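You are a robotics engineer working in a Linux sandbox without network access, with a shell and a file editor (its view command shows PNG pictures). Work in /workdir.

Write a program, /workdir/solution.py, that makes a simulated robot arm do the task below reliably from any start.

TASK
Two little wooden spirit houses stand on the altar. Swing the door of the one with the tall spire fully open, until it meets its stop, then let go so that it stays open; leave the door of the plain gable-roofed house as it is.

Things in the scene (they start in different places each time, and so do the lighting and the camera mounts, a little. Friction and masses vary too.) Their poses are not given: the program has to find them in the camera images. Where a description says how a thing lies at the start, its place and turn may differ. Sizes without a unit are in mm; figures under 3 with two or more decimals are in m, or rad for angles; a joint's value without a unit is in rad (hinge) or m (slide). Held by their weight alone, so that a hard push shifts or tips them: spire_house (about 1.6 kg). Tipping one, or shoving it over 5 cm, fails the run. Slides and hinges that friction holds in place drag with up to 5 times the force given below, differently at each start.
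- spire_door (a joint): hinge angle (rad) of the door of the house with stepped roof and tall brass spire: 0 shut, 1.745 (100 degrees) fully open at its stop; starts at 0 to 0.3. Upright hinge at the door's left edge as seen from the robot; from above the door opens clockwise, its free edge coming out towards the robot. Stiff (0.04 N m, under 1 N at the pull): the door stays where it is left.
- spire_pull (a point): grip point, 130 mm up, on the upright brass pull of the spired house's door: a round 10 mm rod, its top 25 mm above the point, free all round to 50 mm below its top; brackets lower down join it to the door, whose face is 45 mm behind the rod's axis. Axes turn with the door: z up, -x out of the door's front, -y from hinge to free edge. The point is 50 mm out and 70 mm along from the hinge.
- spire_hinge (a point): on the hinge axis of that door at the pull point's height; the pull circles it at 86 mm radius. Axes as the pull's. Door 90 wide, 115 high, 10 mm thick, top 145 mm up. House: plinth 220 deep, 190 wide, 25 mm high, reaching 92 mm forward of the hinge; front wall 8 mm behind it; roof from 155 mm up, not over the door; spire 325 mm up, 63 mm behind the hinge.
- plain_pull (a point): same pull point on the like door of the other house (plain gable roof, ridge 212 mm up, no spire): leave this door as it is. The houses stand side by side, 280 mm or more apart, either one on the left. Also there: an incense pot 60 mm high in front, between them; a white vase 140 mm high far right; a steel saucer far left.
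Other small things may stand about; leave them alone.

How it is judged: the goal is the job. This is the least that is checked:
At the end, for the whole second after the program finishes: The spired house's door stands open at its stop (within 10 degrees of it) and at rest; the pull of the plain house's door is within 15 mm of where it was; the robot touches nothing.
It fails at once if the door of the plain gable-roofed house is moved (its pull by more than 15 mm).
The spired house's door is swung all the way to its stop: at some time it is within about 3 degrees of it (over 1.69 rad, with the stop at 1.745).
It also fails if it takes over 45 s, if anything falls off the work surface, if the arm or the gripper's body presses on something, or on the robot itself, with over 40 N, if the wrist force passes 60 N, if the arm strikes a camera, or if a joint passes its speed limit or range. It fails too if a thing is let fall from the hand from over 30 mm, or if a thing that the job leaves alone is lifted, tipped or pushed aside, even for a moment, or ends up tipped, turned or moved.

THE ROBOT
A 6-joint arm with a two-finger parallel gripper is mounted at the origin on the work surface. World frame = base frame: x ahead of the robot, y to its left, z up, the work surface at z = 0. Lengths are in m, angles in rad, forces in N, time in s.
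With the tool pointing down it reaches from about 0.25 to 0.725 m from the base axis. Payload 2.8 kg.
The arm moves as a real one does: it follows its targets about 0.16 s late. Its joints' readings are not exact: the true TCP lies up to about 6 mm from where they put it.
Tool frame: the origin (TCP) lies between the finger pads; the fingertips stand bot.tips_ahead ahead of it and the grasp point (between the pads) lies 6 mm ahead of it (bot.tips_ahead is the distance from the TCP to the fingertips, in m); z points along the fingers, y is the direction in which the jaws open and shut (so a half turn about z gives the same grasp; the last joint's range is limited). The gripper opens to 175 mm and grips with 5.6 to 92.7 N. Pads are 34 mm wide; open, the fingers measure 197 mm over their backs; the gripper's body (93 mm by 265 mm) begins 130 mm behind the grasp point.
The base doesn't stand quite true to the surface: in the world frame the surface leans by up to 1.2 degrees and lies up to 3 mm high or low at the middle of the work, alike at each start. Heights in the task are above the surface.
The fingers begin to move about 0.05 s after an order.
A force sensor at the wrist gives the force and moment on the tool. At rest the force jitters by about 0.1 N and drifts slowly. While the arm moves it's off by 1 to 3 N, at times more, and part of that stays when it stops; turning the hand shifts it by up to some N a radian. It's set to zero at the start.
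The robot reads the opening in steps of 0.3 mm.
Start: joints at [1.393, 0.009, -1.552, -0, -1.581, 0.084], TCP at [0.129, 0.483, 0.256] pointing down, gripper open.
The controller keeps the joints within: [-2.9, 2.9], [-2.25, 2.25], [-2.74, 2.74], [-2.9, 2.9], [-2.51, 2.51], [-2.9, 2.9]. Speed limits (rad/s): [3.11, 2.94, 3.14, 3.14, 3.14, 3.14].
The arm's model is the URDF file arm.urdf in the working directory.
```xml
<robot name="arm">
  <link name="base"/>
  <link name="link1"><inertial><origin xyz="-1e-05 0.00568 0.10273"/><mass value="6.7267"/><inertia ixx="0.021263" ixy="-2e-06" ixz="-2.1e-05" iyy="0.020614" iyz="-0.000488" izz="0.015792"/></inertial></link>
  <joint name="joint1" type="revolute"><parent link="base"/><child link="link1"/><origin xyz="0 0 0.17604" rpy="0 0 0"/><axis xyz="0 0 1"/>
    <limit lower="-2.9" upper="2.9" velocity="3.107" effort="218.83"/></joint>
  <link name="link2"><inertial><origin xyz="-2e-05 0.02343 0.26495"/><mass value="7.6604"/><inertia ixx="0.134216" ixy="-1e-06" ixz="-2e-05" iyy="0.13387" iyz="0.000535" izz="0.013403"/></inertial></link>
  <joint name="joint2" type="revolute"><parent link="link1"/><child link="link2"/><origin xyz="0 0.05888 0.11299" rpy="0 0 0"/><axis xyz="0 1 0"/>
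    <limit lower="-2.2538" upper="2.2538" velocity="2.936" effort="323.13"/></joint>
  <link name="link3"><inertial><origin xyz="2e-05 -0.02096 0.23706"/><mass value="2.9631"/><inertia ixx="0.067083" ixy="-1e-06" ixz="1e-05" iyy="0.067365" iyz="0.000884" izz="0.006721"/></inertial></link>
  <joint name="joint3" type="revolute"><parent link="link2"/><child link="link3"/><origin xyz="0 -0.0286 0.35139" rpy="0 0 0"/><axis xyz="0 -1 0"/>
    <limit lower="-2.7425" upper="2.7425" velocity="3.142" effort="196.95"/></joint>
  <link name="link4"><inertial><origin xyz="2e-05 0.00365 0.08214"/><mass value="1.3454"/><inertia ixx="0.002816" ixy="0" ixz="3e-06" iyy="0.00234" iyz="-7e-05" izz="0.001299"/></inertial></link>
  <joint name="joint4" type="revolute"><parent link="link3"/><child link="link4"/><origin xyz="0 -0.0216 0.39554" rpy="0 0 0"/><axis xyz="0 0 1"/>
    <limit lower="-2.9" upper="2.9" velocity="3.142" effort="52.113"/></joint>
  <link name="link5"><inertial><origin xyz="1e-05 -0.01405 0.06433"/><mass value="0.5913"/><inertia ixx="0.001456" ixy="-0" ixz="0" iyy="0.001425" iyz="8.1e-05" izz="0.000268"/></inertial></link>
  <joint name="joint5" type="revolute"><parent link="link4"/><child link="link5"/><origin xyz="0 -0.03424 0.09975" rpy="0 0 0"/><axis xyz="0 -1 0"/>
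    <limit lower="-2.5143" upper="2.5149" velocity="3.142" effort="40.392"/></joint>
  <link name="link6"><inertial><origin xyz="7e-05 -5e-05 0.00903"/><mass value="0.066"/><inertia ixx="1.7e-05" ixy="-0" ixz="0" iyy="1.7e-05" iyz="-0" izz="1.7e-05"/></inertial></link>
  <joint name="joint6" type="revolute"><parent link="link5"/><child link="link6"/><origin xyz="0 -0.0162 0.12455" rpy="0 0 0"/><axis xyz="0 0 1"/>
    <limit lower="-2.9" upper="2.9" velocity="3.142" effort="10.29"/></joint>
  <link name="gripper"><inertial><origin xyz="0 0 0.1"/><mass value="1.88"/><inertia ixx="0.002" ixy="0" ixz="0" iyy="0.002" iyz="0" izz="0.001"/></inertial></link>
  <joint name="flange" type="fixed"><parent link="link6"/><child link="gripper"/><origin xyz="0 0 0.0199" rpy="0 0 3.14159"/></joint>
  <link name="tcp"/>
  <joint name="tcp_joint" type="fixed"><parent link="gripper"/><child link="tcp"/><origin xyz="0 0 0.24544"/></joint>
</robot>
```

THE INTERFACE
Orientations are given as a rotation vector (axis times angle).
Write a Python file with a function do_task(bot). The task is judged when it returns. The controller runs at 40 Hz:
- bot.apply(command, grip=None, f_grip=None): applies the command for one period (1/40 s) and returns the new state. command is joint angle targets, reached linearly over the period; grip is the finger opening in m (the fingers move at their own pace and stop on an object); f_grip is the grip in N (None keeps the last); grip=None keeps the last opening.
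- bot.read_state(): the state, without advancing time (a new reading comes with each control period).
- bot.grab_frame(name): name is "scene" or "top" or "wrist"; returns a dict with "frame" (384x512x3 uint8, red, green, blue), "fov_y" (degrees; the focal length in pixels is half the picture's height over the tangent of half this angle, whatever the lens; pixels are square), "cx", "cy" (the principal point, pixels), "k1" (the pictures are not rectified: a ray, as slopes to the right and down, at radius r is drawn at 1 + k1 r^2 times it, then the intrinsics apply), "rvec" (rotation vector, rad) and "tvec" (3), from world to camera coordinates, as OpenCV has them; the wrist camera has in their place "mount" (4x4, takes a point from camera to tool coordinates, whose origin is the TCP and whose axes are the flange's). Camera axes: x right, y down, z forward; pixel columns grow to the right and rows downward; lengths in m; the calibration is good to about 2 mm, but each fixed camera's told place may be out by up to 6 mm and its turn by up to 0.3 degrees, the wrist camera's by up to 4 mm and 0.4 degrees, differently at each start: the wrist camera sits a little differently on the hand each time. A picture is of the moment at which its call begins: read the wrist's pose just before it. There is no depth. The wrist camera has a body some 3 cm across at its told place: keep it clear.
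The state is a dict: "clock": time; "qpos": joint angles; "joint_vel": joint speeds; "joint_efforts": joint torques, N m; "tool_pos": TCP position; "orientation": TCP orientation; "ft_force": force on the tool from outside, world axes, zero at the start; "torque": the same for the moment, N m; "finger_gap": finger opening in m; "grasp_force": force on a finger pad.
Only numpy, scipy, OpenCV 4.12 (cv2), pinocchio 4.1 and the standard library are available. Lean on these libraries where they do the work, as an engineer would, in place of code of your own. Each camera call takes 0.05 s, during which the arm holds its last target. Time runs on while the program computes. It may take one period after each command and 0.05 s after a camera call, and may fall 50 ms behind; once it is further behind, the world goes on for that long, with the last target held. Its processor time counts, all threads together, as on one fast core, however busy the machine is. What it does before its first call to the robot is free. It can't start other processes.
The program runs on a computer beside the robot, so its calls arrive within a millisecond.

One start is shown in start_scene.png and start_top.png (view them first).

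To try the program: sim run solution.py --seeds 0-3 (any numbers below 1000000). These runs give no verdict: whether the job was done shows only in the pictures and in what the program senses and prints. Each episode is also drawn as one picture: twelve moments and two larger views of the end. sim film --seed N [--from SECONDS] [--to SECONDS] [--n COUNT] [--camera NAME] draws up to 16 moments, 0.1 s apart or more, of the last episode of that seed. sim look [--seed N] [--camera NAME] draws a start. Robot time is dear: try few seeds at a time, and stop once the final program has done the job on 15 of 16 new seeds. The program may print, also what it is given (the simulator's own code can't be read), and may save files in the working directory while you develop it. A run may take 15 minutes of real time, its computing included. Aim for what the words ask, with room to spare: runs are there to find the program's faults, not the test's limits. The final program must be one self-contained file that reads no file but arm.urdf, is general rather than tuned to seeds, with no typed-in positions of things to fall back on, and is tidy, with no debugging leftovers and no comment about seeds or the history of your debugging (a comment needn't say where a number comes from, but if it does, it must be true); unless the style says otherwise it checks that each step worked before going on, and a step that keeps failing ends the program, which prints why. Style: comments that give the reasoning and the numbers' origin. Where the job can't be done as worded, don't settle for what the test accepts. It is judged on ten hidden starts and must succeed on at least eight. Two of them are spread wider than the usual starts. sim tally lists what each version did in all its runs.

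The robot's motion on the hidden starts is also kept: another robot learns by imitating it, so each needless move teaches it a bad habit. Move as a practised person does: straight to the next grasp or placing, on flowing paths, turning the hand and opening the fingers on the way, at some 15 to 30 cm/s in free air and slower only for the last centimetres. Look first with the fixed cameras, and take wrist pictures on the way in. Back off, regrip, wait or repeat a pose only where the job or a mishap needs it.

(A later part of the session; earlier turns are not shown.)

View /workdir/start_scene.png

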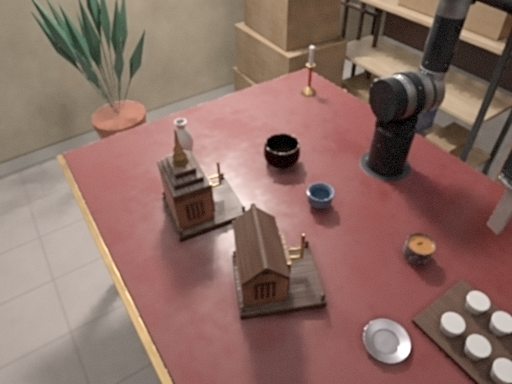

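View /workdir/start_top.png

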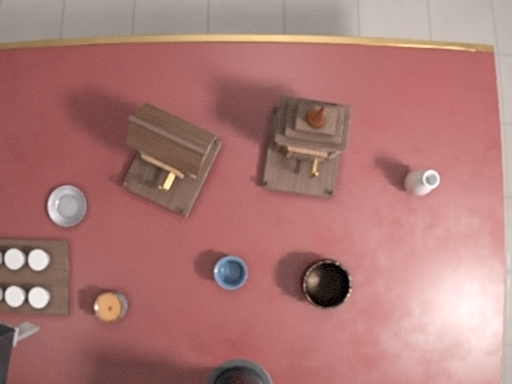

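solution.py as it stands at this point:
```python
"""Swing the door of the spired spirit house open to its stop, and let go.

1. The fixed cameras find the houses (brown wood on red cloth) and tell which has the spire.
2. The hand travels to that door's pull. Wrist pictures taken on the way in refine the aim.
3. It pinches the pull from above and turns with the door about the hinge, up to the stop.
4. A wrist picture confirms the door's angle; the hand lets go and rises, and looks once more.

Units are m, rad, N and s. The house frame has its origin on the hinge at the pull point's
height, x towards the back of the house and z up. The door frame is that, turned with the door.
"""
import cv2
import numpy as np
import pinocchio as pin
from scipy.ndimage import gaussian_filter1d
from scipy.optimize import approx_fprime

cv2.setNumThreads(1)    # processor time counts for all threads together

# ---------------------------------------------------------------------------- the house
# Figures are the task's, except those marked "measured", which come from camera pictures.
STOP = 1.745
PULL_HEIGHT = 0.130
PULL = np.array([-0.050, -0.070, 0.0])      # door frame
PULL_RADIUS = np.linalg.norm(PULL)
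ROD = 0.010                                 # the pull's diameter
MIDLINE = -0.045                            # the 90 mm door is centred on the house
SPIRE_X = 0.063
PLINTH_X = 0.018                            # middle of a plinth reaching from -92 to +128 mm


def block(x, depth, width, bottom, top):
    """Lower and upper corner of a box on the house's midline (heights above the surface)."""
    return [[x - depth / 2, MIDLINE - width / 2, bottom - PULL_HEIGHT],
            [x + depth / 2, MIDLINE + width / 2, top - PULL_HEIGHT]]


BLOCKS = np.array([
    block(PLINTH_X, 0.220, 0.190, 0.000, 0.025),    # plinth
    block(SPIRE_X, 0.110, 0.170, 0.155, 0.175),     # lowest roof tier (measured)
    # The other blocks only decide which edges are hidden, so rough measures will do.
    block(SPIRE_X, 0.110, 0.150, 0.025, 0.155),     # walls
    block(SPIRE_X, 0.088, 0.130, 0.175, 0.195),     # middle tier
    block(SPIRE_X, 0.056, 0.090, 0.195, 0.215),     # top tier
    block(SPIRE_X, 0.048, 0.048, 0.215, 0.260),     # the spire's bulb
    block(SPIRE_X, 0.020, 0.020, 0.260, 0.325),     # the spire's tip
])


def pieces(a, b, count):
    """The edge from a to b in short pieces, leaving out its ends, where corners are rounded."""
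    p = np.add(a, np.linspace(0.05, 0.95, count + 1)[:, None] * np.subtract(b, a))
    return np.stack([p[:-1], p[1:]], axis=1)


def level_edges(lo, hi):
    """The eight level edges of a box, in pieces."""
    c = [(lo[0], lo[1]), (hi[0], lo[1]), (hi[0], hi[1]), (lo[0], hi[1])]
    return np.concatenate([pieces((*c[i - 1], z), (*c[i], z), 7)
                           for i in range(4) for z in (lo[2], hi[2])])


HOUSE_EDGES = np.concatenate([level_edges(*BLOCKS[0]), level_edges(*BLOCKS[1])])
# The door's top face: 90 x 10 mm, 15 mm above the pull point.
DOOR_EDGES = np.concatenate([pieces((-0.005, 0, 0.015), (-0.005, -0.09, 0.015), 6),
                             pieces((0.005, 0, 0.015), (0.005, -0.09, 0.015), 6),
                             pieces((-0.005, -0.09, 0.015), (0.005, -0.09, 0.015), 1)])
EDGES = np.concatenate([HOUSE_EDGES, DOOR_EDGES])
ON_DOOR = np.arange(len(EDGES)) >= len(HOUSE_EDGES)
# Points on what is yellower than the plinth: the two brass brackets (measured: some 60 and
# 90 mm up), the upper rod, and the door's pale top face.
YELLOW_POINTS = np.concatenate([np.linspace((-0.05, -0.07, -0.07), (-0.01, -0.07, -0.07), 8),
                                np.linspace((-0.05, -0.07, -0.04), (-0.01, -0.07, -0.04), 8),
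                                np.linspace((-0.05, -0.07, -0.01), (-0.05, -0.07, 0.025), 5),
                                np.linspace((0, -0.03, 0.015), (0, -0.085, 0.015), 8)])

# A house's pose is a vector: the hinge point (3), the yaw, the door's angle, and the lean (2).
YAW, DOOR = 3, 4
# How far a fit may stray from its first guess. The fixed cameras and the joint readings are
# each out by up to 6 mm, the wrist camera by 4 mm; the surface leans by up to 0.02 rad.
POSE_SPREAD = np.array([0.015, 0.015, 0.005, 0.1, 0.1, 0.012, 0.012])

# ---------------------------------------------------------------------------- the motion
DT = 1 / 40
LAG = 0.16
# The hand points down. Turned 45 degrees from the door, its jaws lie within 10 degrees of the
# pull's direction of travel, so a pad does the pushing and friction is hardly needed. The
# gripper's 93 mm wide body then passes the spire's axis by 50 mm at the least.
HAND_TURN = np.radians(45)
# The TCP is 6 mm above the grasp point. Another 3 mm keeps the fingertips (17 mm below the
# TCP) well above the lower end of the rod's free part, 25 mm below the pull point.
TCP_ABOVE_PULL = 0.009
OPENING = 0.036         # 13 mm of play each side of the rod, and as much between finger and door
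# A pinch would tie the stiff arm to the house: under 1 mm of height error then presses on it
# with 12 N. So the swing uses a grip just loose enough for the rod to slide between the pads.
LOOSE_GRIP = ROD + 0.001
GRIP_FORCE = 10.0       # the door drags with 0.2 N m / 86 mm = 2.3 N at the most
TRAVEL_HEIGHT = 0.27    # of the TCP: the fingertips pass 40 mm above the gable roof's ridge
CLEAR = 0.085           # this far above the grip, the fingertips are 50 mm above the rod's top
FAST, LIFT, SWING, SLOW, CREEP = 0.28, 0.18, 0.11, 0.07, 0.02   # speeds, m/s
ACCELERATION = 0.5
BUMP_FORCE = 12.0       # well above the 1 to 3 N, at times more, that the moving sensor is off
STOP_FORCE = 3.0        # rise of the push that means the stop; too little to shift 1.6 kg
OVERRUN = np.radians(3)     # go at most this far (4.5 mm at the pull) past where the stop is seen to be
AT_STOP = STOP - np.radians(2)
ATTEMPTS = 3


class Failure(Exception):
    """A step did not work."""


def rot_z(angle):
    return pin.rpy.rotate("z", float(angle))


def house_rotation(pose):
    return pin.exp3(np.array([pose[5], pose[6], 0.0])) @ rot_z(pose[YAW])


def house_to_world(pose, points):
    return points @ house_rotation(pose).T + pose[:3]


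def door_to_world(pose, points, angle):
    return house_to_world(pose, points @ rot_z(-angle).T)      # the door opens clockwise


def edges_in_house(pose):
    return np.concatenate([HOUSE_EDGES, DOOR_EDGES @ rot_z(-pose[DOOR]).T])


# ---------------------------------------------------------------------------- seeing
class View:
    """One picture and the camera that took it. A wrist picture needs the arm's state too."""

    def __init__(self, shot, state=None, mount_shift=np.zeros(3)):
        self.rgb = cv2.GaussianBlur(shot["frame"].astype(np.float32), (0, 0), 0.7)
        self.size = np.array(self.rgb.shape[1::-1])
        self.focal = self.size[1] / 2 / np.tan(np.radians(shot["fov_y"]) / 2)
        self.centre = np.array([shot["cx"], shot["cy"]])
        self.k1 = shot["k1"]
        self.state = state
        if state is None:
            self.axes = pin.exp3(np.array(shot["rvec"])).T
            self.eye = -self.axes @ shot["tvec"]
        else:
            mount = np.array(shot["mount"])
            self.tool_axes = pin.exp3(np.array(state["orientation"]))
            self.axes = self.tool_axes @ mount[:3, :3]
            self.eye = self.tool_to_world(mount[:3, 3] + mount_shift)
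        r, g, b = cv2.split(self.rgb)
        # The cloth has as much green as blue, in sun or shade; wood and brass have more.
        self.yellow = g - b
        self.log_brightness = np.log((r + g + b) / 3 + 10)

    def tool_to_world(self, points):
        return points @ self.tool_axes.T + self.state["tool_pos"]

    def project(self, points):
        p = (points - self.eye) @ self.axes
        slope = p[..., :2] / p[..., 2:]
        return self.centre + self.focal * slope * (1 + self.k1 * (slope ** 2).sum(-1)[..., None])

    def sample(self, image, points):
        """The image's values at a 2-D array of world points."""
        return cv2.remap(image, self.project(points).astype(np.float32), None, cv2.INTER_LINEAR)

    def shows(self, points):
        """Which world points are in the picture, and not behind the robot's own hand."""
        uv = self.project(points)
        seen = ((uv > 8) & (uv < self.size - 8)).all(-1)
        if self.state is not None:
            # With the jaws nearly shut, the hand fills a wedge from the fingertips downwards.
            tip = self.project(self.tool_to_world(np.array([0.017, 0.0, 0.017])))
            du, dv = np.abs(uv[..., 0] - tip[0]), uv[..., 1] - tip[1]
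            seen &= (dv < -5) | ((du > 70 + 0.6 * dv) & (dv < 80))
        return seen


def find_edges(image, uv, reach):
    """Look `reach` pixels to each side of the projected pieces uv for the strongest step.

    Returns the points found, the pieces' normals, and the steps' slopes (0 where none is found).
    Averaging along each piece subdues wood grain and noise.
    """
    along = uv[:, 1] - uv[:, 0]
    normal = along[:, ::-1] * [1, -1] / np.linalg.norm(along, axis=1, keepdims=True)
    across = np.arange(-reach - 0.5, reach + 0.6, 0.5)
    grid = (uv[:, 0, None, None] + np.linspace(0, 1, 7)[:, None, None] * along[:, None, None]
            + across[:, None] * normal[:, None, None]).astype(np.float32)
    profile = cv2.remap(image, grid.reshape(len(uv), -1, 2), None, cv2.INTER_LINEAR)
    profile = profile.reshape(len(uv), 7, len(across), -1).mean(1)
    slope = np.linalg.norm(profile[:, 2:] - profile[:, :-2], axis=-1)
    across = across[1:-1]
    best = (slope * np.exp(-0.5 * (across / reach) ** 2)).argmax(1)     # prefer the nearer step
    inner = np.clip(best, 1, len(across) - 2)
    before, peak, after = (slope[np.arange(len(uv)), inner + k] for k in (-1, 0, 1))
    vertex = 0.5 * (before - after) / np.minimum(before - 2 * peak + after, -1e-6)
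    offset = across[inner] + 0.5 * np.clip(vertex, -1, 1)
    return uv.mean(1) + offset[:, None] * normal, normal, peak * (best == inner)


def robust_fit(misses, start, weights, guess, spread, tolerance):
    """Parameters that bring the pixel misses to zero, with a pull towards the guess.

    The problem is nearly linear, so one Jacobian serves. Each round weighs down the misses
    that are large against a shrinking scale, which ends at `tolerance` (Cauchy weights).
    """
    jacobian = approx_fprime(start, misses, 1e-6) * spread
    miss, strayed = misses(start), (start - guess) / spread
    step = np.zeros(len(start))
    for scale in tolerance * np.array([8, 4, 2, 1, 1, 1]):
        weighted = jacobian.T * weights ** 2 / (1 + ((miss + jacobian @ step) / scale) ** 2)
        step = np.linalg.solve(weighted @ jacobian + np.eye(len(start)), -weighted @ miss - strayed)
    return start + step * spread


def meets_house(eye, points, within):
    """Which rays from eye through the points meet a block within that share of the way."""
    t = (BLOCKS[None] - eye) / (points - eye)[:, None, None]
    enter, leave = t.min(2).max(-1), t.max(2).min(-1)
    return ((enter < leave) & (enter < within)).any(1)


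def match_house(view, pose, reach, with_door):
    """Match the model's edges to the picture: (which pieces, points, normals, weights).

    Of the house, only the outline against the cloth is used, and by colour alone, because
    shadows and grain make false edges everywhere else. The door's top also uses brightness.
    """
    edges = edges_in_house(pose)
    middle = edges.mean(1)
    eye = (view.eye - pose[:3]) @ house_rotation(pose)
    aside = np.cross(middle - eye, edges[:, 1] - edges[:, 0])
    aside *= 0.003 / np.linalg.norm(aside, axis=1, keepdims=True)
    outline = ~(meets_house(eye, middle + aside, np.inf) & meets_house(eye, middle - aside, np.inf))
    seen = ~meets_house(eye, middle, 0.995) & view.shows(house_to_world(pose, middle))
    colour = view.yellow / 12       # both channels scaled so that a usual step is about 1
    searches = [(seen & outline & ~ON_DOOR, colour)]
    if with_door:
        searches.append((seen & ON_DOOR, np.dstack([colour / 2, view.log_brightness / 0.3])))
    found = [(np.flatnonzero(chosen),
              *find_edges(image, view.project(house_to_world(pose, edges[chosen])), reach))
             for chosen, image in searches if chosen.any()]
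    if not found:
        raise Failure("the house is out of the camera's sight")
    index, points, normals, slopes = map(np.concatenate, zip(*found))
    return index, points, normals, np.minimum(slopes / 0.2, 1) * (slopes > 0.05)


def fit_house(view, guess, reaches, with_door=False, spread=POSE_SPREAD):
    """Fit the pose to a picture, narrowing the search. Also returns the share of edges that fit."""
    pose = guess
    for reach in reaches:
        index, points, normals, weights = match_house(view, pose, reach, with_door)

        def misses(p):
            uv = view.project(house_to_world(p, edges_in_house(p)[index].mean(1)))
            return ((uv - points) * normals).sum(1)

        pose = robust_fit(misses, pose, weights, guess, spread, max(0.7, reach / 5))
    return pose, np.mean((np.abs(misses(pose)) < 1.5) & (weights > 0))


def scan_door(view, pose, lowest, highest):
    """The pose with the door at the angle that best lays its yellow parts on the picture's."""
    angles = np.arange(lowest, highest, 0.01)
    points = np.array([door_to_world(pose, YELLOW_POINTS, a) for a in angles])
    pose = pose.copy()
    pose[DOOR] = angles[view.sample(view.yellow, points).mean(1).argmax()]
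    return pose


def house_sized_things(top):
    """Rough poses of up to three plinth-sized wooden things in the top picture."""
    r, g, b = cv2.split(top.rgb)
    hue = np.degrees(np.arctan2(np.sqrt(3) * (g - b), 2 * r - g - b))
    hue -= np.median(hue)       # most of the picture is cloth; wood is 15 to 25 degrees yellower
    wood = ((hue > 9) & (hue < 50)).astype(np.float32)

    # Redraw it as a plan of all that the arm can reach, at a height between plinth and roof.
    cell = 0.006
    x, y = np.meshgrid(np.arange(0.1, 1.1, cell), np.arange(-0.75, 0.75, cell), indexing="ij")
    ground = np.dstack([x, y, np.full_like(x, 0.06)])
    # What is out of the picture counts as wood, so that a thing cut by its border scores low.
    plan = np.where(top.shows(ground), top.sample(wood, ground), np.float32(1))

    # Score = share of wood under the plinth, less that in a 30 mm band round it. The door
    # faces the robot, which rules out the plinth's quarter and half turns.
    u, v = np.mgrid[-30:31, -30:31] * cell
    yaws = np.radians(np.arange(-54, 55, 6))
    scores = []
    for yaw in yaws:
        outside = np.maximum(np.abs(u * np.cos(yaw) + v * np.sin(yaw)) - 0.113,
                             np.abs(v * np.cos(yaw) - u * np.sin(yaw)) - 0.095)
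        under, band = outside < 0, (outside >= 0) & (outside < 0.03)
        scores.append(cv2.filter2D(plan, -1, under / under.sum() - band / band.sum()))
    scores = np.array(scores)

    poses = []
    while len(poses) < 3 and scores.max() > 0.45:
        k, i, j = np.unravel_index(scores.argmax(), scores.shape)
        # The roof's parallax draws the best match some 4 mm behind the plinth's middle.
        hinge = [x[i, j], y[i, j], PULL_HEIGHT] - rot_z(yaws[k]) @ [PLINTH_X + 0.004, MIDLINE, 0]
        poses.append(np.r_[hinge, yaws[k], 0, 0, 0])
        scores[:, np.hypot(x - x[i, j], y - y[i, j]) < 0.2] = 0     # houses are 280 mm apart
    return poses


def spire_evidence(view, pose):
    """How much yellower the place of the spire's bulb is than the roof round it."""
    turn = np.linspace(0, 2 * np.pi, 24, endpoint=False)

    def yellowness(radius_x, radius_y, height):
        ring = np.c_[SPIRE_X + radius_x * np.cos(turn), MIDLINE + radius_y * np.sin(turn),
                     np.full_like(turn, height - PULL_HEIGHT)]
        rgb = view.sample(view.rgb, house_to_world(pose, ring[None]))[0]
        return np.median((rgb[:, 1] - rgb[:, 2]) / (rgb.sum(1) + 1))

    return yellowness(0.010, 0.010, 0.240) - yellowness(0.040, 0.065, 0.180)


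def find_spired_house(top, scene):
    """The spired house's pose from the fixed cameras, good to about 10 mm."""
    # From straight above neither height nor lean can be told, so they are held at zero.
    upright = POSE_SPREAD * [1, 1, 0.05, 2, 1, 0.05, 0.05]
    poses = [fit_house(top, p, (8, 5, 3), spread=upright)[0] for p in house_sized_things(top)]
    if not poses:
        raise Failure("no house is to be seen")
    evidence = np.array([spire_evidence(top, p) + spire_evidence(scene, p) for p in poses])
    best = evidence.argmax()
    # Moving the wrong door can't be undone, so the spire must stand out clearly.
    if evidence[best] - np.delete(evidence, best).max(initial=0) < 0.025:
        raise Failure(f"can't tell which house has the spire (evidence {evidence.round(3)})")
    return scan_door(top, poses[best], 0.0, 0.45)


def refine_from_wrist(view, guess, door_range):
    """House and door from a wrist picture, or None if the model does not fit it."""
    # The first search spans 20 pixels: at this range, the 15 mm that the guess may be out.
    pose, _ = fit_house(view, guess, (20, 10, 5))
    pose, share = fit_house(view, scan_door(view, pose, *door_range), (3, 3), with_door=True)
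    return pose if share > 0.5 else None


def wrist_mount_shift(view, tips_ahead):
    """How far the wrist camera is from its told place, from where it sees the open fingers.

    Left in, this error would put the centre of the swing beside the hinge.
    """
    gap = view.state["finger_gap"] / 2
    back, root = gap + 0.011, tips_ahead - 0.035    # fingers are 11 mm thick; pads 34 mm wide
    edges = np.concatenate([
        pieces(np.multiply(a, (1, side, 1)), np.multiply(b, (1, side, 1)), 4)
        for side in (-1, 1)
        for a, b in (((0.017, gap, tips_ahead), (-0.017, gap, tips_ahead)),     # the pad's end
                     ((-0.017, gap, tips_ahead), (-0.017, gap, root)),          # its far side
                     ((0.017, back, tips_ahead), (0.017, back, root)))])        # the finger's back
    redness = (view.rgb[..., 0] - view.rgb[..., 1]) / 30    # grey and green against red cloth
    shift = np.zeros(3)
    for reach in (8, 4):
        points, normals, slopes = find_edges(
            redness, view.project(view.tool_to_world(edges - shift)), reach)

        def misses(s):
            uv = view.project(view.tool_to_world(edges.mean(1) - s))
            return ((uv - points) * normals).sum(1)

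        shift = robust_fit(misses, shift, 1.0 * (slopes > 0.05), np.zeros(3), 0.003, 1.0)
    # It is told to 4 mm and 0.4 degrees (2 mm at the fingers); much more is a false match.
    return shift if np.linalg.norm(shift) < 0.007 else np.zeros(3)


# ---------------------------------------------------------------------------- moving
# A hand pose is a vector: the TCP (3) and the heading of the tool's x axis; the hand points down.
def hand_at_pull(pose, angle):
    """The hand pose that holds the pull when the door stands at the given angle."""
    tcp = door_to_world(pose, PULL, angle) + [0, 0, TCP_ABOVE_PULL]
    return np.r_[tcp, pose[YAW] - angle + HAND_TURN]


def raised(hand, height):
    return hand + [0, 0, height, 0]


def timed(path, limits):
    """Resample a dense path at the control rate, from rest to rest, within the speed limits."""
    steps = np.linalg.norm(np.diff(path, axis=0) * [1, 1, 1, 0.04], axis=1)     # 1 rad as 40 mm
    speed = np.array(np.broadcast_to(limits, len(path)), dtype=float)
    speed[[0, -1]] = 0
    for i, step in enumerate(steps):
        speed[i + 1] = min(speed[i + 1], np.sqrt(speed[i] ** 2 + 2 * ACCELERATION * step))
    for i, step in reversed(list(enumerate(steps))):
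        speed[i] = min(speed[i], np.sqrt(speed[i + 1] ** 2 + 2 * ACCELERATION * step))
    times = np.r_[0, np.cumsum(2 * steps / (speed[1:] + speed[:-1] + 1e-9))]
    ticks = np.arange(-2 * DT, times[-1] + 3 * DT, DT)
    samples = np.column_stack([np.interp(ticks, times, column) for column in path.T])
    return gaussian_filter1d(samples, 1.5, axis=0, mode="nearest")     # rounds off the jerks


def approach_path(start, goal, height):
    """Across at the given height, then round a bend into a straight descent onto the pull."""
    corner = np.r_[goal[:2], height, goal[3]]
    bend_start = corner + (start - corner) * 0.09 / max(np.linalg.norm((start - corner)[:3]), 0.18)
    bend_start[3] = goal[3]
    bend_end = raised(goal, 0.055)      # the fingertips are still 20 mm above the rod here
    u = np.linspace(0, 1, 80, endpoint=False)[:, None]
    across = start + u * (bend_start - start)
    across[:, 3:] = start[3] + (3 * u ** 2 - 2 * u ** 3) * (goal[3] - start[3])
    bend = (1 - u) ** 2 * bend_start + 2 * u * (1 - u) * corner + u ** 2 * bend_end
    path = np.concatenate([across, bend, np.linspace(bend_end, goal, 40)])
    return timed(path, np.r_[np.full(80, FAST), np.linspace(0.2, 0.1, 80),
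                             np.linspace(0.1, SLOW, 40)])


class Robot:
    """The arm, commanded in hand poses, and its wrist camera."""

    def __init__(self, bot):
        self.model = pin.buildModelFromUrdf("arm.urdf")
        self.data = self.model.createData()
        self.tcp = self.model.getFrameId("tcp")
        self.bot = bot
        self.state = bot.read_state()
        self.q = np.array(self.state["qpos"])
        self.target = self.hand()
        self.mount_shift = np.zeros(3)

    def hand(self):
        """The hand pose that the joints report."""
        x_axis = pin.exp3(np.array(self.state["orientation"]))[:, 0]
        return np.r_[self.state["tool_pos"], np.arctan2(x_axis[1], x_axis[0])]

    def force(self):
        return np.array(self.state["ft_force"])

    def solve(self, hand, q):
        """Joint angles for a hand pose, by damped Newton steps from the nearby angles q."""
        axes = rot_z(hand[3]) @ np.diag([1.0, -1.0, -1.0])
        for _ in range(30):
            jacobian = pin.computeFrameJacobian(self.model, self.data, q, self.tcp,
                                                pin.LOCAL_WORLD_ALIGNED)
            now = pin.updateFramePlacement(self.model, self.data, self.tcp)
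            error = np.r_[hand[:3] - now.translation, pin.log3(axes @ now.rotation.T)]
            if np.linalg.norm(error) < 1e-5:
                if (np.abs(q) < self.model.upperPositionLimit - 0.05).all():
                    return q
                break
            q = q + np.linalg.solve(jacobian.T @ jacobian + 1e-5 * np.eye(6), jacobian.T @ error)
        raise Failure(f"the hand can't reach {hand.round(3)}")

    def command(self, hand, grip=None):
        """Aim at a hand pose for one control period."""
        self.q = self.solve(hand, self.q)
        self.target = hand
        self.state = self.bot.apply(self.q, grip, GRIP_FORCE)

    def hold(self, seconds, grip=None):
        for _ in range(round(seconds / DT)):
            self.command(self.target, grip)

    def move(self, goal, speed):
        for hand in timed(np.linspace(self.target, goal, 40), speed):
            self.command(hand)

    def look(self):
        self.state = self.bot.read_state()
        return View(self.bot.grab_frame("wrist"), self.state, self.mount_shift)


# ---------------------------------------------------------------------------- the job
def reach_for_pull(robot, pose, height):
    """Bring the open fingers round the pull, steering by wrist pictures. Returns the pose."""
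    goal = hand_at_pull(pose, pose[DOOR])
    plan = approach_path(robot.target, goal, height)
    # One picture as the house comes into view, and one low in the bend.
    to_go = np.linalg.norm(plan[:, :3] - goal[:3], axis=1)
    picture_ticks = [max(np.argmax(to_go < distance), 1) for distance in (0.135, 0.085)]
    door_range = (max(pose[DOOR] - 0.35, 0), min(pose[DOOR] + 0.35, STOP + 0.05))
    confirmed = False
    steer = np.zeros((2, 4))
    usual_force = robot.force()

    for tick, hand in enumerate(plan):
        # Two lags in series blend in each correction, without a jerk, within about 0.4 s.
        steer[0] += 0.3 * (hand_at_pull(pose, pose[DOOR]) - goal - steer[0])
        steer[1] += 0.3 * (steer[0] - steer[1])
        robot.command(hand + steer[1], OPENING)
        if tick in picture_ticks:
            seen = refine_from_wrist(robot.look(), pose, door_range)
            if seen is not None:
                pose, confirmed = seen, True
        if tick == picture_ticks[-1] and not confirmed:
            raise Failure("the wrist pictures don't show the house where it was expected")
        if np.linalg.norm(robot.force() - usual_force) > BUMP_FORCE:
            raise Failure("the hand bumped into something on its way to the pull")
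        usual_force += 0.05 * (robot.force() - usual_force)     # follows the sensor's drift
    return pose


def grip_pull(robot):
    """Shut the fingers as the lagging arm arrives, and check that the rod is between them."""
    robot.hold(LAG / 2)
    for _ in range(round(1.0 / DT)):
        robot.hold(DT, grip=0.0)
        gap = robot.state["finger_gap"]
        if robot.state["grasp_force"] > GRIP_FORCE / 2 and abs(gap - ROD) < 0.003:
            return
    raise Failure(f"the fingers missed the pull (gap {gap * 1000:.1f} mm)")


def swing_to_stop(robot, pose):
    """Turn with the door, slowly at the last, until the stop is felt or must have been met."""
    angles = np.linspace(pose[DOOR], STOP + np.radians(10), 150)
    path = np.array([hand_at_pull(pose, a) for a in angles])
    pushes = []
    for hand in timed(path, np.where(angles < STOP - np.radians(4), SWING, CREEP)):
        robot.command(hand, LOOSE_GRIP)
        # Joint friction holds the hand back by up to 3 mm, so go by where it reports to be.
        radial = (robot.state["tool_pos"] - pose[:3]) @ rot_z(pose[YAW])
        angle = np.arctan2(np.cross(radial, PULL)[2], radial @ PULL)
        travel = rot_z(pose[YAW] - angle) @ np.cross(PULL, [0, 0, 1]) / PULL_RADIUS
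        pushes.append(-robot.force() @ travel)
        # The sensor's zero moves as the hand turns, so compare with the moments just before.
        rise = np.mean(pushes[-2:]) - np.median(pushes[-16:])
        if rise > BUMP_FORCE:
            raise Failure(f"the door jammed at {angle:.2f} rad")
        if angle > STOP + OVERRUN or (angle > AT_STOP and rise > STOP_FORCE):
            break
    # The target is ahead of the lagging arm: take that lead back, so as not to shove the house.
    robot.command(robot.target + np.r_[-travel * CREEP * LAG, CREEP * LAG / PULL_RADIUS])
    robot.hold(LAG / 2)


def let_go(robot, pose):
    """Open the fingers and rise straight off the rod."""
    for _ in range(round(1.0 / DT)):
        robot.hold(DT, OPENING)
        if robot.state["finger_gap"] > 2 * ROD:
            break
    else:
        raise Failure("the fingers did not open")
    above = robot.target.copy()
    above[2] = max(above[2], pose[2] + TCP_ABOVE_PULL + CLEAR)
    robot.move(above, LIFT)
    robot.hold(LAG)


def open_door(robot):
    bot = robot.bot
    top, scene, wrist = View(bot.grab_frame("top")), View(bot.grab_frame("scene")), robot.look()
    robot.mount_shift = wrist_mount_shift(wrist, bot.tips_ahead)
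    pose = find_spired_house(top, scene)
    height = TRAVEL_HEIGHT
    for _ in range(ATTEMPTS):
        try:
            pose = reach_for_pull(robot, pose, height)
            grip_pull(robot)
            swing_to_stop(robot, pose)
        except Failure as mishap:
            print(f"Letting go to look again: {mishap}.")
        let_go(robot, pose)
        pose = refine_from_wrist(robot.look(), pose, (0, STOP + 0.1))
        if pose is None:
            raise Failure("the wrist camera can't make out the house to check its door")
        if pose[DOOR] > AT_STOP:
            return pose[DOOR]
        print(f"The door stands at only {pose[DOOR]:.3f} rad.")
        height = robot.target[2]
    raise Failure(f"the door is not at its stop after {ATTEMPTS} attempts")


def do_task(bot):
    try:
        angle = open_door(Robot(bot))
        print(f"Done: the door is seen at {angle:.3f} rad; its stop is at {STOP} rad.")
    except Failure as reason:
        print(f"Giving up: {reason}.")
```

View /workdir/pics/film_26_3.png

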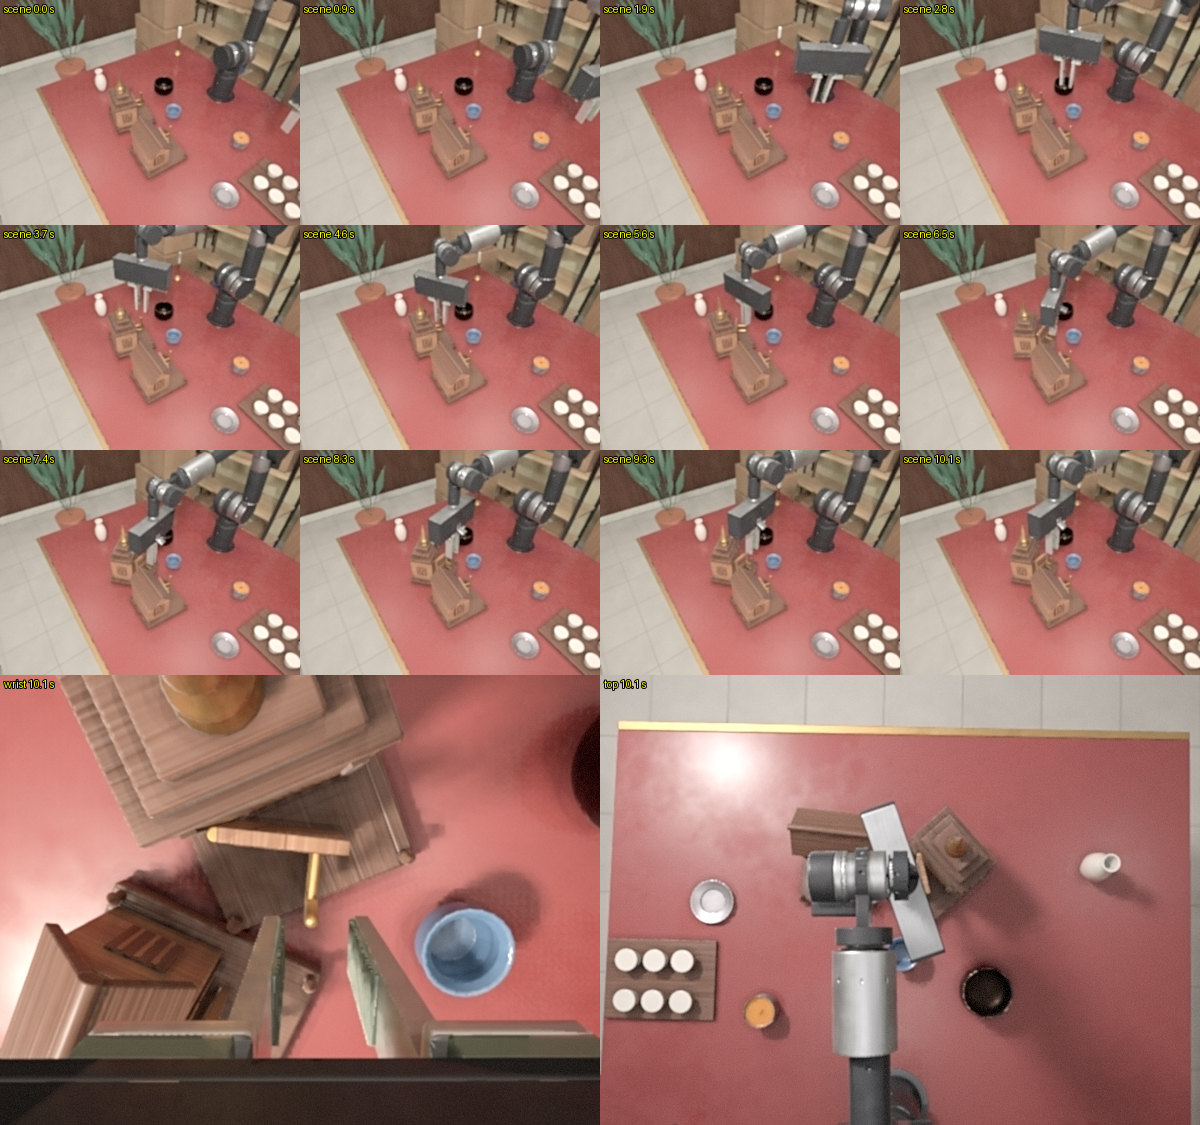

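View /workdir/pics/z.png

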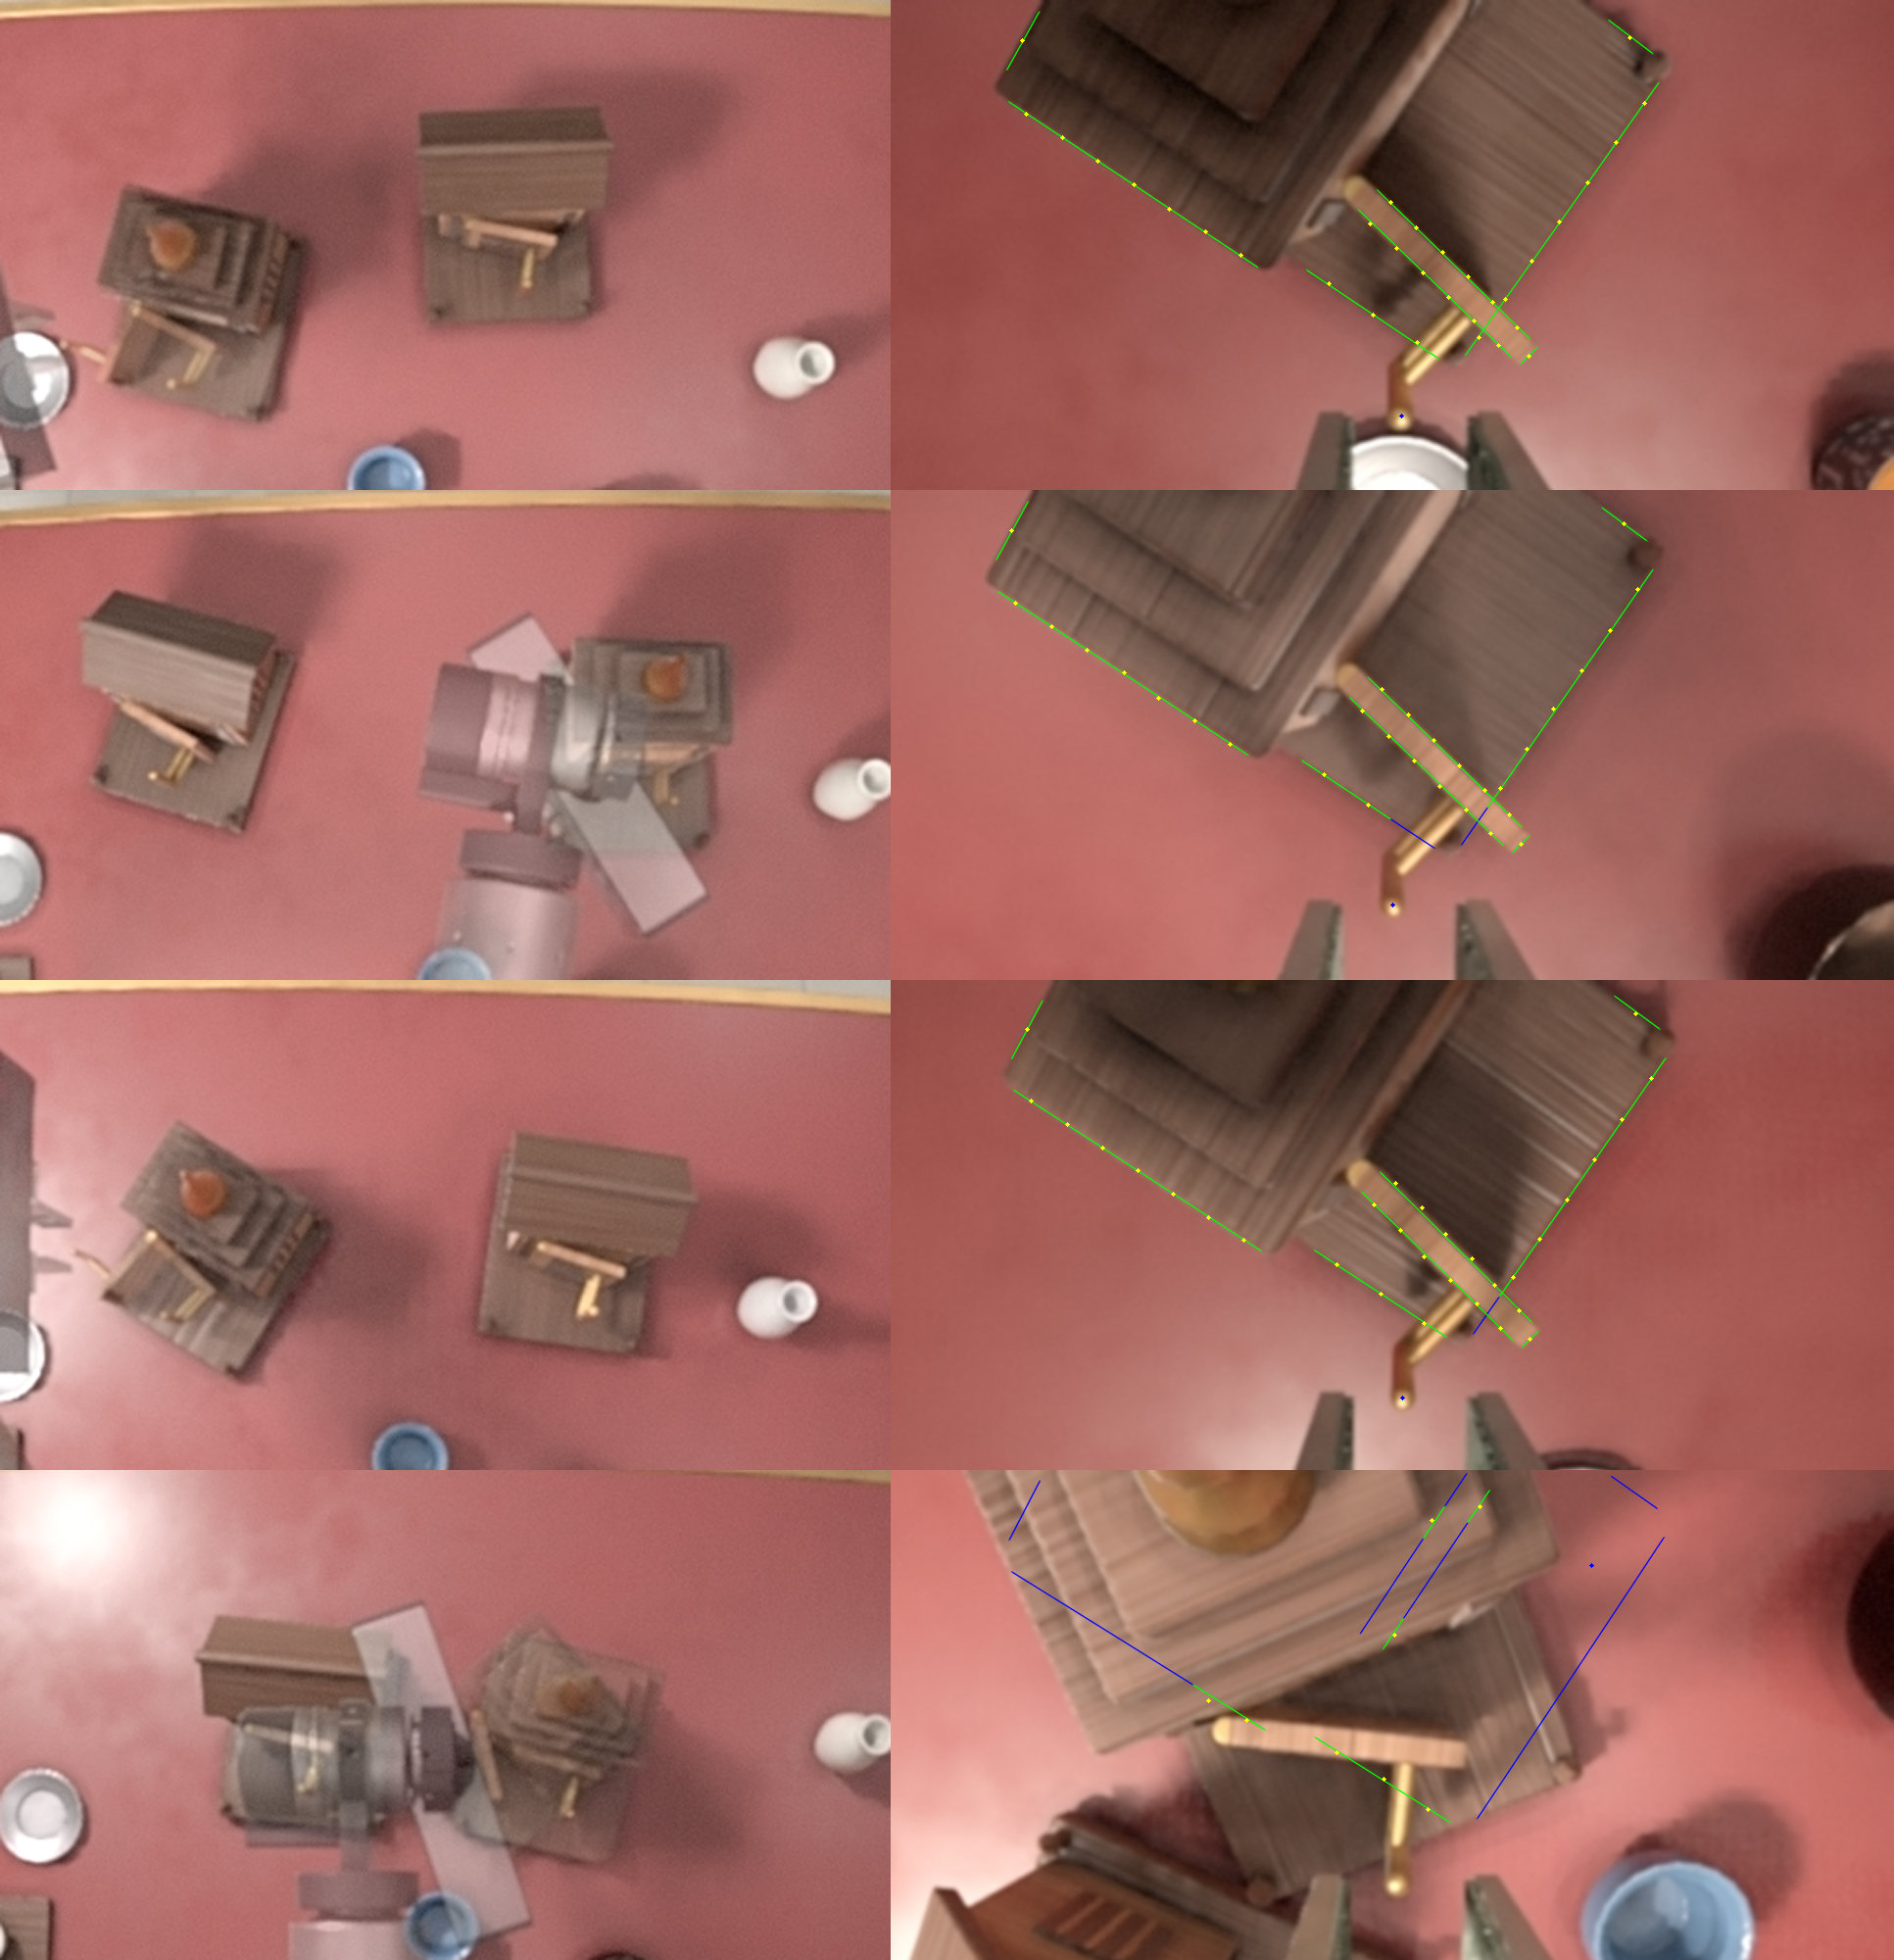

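```bash
cd /workdir; python3 - <<'E'
s=open("solution.py").read()
a=s.index("def swing_to_stop("); b=s.index("def let_go(")
s=s[:a]+'''def swing_to_stop(robot, pose):
    """Lean on the pull and turn with the door, slowly at the last, up to the stop."""
    unloaded = robot.force()[2]
    sink = PRESS_SINK

    def lean(hand):
        """Command the hand pose, sunk as far as it takes to bear down with PRESS_FORCE."""
        nonlocal sink
        press = robot.force()[2] - unloaded
        sink = np.clip(sink + PRESS_GAIN * (PRESS_FORCE - press) * DT, -MAX_SINK, MAX_SINK)
        robot.command(raised(hand, -sink))
        if not holds_pull(robot):
            raise Failure("the pull slipped out of the fingers")
        return press

    angles = np.linspace(pose[DOOR], STOP + np.radians(10), 150)
    path = np.array([hand_at_pull(pose, a) for a in angles])
    if not any(lean(path[0]) > PRESS_FORCE / 3 for _ in range(round(1.0 / DT))):
        raise Failure("the fingers slide down the pull instead of bearing on it")

    pushes = []
    for hand in timed(path, np.where(angles < STOP - np.radians(4), SWING, CREEP)):
        lean(hand)
        # Joint friction holds the hand back by up to 3 mm, so go by where it reports to be.
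        radial = (robot.state["tool_pos"] - pose[:3]) @ rot_z(pose[YAW])
        angle = np.arctan2(np.cross(radial, PULL)[2], radial @ PULL)
        travel = rot_z(pose[YAW] - angle) @ np.cross(PULL, [0, 0, 1]) / PULL_RADIUS
        pushes.append(-robot.force() @ travel)
        # The sensor's zero moves as the hand turns, so compare with the moments just before.
        rise = np.mean(pushes[-2:]) - np.median(pushes[-16:])
        if angle > STOP + OVERRUN or (angle > AT_STOP and rise > STOP_FORCE):
            break
        if rise > BUMP_FORCE:
            raise Failure(f"the door jammed at {angle:.2f} rad")
    # The target is ahead of the lagging arm: take that lead back, so as not to shove the house,
    # and stop leaning, so that the hand does not drop when the fingers open.
    robot.command(hand + np.r_[-travel, 1 / PULL_RADIUS] * CREEP * LAG)
    robot.hold(LAG / 2)


'''+s[b:]
s=s.replace('''        gap = robot.state["finger_gap"]
        if robot.state["grasp_force"] > GRIP_FORCE / 2 and abs(gap - ROD) < 0.003:
            return
    raise Failure(f"the fingers missed the pull (gap {gap * 1000:.1f} mm)")
''','''        if holds_pull(robot):
            return
    raise Failure(f"the fingers missed the pull (gap {robot.state['finger_gap'] * 1000:.1f} mm)")
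''').replace("def grip_pull(",'''def holds_pull(robot):
    return (abs(robot.state["finger_gap"] - ROD) < 0.003
            and robot.state["grasp_force"] > GRIP_FORCE / 3)


def grip_pull(''')
a=s.index("# A pinch would"); b=s.index("TRAVEL_HEIGHT =")
s=s[:a]+'''# The altar is slippery: about 2 N at the pull slides the house (measured), while the hinge may
# drag with 0.2 N m / 86 mm = 2.3 N. A plain pull can so turn the house instead of its door.
# Bearing down on the pull as well more than doubles the house's hold on the altar. It can't tip
# it: the pull stays over the plinth or within 11 mm of its edge.
PRESS_FORCE = 20.0
GRIP_FORCE = 25.0       # the two pads carry about 1.5 times their grip by friction (measured)
PRESS_SINK = 0.002      # first guess at the press: the arm gives 1 mm for about 6 N (measured)
PRESS_GAIN = 0.0003     # m/s per N: settles in about 0.5 s, slow enough for the arm's lag
MAX_SINK = 0.008        # keeps the fingertips on the rod's free part even if the pads slide
'''+s[b:]
open("solution.py","w").write(s)
E
cat solution.py tail.py > dev.py; sim run dev.py --seeds 3 | tee out;  sim run dev.py --seeds 0 | tee -a out; python3 an.py v $(grep -oP 'log \K\d+' out)
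```

```text
seed 3: ran (10.37 s)
  peaks (forces smoothed over 0.04 s; joint_speed as a share of its limit): {'wrist_N': 32.52, 'joint_speed': 0.43}
  printed:
    Done: the door is seen at 1.744 rad; its stop is at 1.745 rad.
    log 21458
seed 3 drawn, picture: /workdir/pics/film_27_3.png
1 run
seed 0: ran (8.9 s)
  peaks (forces smoothed over 0.04 s; joint_speed as a share of its limit): {'wrist_N': 33.06, 'joint_speed': 0.42}
  printed:
    Done: the door is seen at 1.750 rad; its stop is at 1.745 rad.
    log 32497
seed 0 drawn, picture: /workdir/pics/film_28_0.png
1 run
== 21458 shift [-0.5982  0.4678  2.3627]
   3.1 [ 0.5737 -0.0977  0.1273 -0.2276  0.0203  0.0043  0.0149]
   3.58 [ 0.5737 -0.0983  0.1249 -0.2169  0.0317  0.0132  0.0187]
   8.93 [ 0.578  -0.0991  0.1245 -0.2455  1.7444  0.0125  0.0163]
   top [ 0.578  -0.0983  0.13   -0.2141  0.    ] house moved (top cam) mm/mrad [  4.   -0.8 -30.8]
   gaps [(np.float64(3.1), np.float64(0.075)), (np.float64(3.58), np.float64(0.075))] t0 0.175 end 8.925
4.925 th 0.030 err r -0.1 t 0.0 z 0.3  Fr 0.2 push 0.8 Fz -0.4 gap 20.5 gf 0.0
5.075 th 0.029 err r -0.1 t 0.0 z 0.2  Fr 2.2 push 0.6 Fz 9.8 gap 9.4 gf 25.0
5.225 th 0.024 err r -0.0 t 0.0 z 0.0  Fr 4.1 push -0.7 Fz 20.6 gap 9.4 gf 25.0
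5.375 th 0.023 err r 0.1 t 0.0 z -0.2  Fr 0.6 push 2.2 Fz 32.4 gap 9.4 gf 25.0
5.525 th 0.104 err r 0.0 t 0.0 z -0.3  Fr 0.0 push 2.3 Fz 28.2 gap 9.4 gf 25.1
5.675 th 0.269 err r -0.3 t 0.0 z -0.3  Fr 2.6 push 2.6 Fz 26.0 gap 9.4 gf 25.0
5.825 th 0.442 err r -0.5 t 0.0 z -0.3  Fr 5.2 push 3.2 Fz 23.9 gap 9.4 gf 25.0
5.975 th 0.616 err r -0.8 t 0.0 z -0.4  Fr 8.1 push 1.7 Fz 25.1 gap 9.4 gf 25.0
6.125 th 0.793 err r -1.1 t 0.0 z -0.4  Fr 7.4 push 5.1 Fz 22.6 gap 9.4 gf 25.0
6.275 th 0.970 err r -1.4 t 0.0 z -0.5  Fr 1.4 push 2.2 Fz 19.3 gap 9.4 gf 25.0
6.425 th 1.146 err r -1.6 t 0.0 z -0.5  Fr 1.0 push 3.1 Fz 14.7 gap 9.4 gf 25.0
6.575 th 1.323 err r -1.7 t 0.0 z -0.5  Fr 8.1 push 3.3 Fz 21.8 gap 9.4 gf 25.1
6.725 th 1.501 err r -2.4 t -0.0 z -0.6  Fr 6.2 push 1.8 Fz 20.1 gap 9.4 gf 25.2
6.875 th 1.628 err r -2.4 t -0.0 z -0.6  Fr 6.4 push 3.3 Fz 22.1 gap 9.4 gf 25.2
7.025 th 1.682 err r -2.4 t -0.0 z -0.6  Fr 5.1 push 3.1 Fz 20.7 gap 9.4 gf 25.3
7.050 th 1.688 err r -2.4 t -0.0 z -0.6  Fr 5.8 push 2.7 Fz 20.8 gap 9.4 gf 25.3
7.075 th 1.694 err r -2.4 t -0.0 z -0.6  Fr 5.5 push 3.4 Fz 20.8 gap 9.4 gf 25.3
7.100 th 1.700 err r -2.3 t -0.0 z -0.6  Fr 5.7 push 2.5 Fz 20.0 gap 9.4 gf 25.3
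7.125 th 1.706 err r -2.3 t -0.0 z -0.6  Fr 5.6 push 2.7 Fz 19.2 gap 9.4 gf 25.3
7.150 th 1.712 err r -2.3 t -0.0 z -0.6  Fr 5.6 push 2.4 Fz 19.0 gap 9.4 gf 25.3
7.175 th 1.717 err r -2.3 t -0.0 z -0.6  Fr 6.0 push 3.6 Fz 19.7 gap 9.4 gf 25.3
7.200 th 1.723 err r -2.3 t -0.0 z -0.6  Fr 5.9 push 3.2 Fz 19.9 gap 9.4 gf 25.3
7.225 th 1.729 err r -2.3 t -0.0 z -0.6  Fr 5.9 push 2.5 Fz 19.7 gap 9.4 gf 25.3
7.250 th 1.734 err r -2.3 t -0.0 z -0.6  Fr 6.0 push 2.9 Fz 20.0 gap 9.4 gf 25.3
7.275 th 1.740 err r -2.3 t -0.0 z -0.6  Fr 6.2 push 3.3 Fz 19.7 gap 9.4 gf 25.3
7.300 th 1.745 err r -2.3 t -0.0 z -0.6  Fr 6.1 push 3.2 Fz 19.6 gap 9.4 gf 25.3
7.325 th 1.751 err r -2.3 t -0.0 z -0.6  Fr 5.9 push 3.5 Fz 20.3 gap 9.4 gf 25.3
7.350 th 1.757 err r -2.3 t -0.0 z -0.6  Fr 6.5 push 3.4 Fz 20.2 gap 9.4 gf 25.3
7.375 th 1.762 err r -2.3 t -0.0 z -0.6  Fr 6.4 push 3.4 Fz 20.3 gap 9.4 gf 25.3
7.400 th 1.768 err r -2.3 t -0.0 z -0.6  Fr 6.6 push 3.3 Fz 19.7 gap 9.4 gf 25.3
7.425 th 1.773 err r -2.3 t -0.0 z -0.6  Fr 6.8 push 2.9 Fz 20.0 gap 9.4 gf 25.3
7.450 th 1.779 err r -2.3 t -0.0 z -0.6  Fr 6.7 push 3.2 Fz 20.3 gap 9.4 gf 25.3
7.475 th 1.784 err r -2.3 t -0.0 z -0.6  Fr 5.7 push 4.6 Fz 20.4 gap 9.4 gf 25.3
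7.500 th 1.788 err r -2.3 t -0.0 z -0.6  Fr 2.2 push 5.1 Fz 18.5 gap 9.4 gf 25.2
7.525 th 1.792 err r -2.3 t -0.0 z -0.7  Fr 1.3 push 5.9 Fz 20.1 gap 9.4 gf 25.2
7.550 th 1.796 err r -2.4 t -0.0 z -0.7  Fr 1.3 push 6.6 Fz 20.5 gap 9.4 gf 25.2
7.575 th 1.801 err r -2.5 t -0.0 z -0.7  Fr 1.2 push 6.4 Fz 20.0 gap 9.4 gf 25.2
7.600 th 1.807 err r -2.6 t -0.0 z -0.6  Fr 0.8 push 6.3 Fz 19.8 gap 9.4 gf 25.2
7.625 th 1.812 err r -2.7 t -0.0 z -0.7  Fr 0.8 push 5.1 Fz 19.3 gap 9.4 gf 25.2
7.650 th 1.815 err r -2.7 t -0.0 z -0.6  Fr 0.9 push 5.4 Fz 19.2 gap 9.4 gf 25.2
7.675 th 1.815 err r -2.7 t -0.0 z -0.6  Fr 0.5 push 5.2 Fz 17.6 gap 9.4 gf 25.2
7.700 th 1.815 err r -2.7 t -0.0 z -0.6  Fr 0.4 push 4.7 Fz 17.5 gap 9.4 gf 25.2
7.725 th 1.815 err r -2.7 t -0.0 z -0.6  Fr 0.0 push 4.5 Fz 17.4 gap 9.4 gf 25.2
7.750 th 1.814 err r -2.7 t -0.0 z -0.9  Fr -1.2 push 2.0 Fz -1.7 gap 11.1 gf 0.0
7.775 th 1.813 err r -2.6 t -0.0 z -0.9  Fr -2.0 push 2.1 Fz 0.5 gap 14.8 gf 0.0
7.800 th 1.812 err r -2.6 t -0.0 z -1.0  Fr -2.1 push 3.2 Fz -1.1 gap 19.5 gf 0.0
7.825 th 1.812 err r -2.6 t -0.0 z -1.0  Fr -1.6 push 2.5 Fz 0.4 gap 24.9 gf 0.0
7.850 th 1.811 err r -2.6 t -0.0 z -1.1  Fr -1.8 push 2.8 Fz -0.8 gap 29.6 gf 0.0
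== 32497 shift [ 1.396  -0.0771  1.8821]
   2.0 [ 0.5591  0.2675  0.1278 -0.2028  0.2382  0.0065  0.0069]
   2.48 [ 0.5598  0.2672  0.1269 -0.1999  0.2648  0.0112  0.0193]
   7.45 [ 0.563   0.2671  0.128  -0.2086  1.7504  0.0083  0.0134]
   top [ 0.567   0.2745  0.13   -0.211   0.29  ] house moved (top cam) mm/mrad [  2.1   0.5 -15. ]
   gaps [(np.float64(2.0), np.float64(0.075)), (np.float64(2.48), np.float64(0.075))] t0 0.175 end 7.45
3.875 th 0.265 err r -0.2 t 0.0 z 0.3  Fr -2.2 push 5.3 Fz 0.8 gap 9.4 gf 25.0
4.025 th 0.265 err r -0.2 t 0.0 z 0.1  Fr 2.3 push 4.6 Fz 18.7 gap 9.4 gf 25.0
4.175 th 0.265 err r -0.2 t 0.0 z -0.0  Fr 3.8 push 4.8 Fz 23.6 gap 9.4 gf 25.0
4.325 th 0.294 err r -0.3 t 0.0 z -0.0  Fr 5.3 push 6.9 Fz 24.8 gap 9.4 gf 25.0
4.475 th 0.429 err r -0.4 t 0.0 z -0.1  Fr 5.1 push 6.3 Fz 29.0 gap 9.4 gf 25.0
4.625 th 0.601 err r -0.8 t 0.0 z -0.2  Fr 6.1 push 9.9 Fz 29.2 gap 9.4 gf 25.0
6.275 th 1.797 err r -1.4 t -0.0 z -0.4  Fr -10.8 push 4.0 Fz -1.1 gap 11.1 gf 0.0
6.300 th 1.794 err r -1.5 t -0.0 z -0.6  Fr -12.6 push 4.9 Fz 0.9 gap 14.8 gf 0.0
6.325 th 1.790 err r -1.5 t -0.0 z -0.9  Fr -11.9 push 6.1 Fz 0.1 gap 19.5 gf 0.0
6.350 th 1.788 err r -1.5 t -0.0 z -1.2  Fr -12.0 push 5.6 Fz 0.3 gap 24.9 gf 0.0
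6.375 th 1.785 err r -1.6 t -0.0 z -1.4  Fr -12.3 push 5.0 Fz -0.5 gap 29.6 gf 0.0
```

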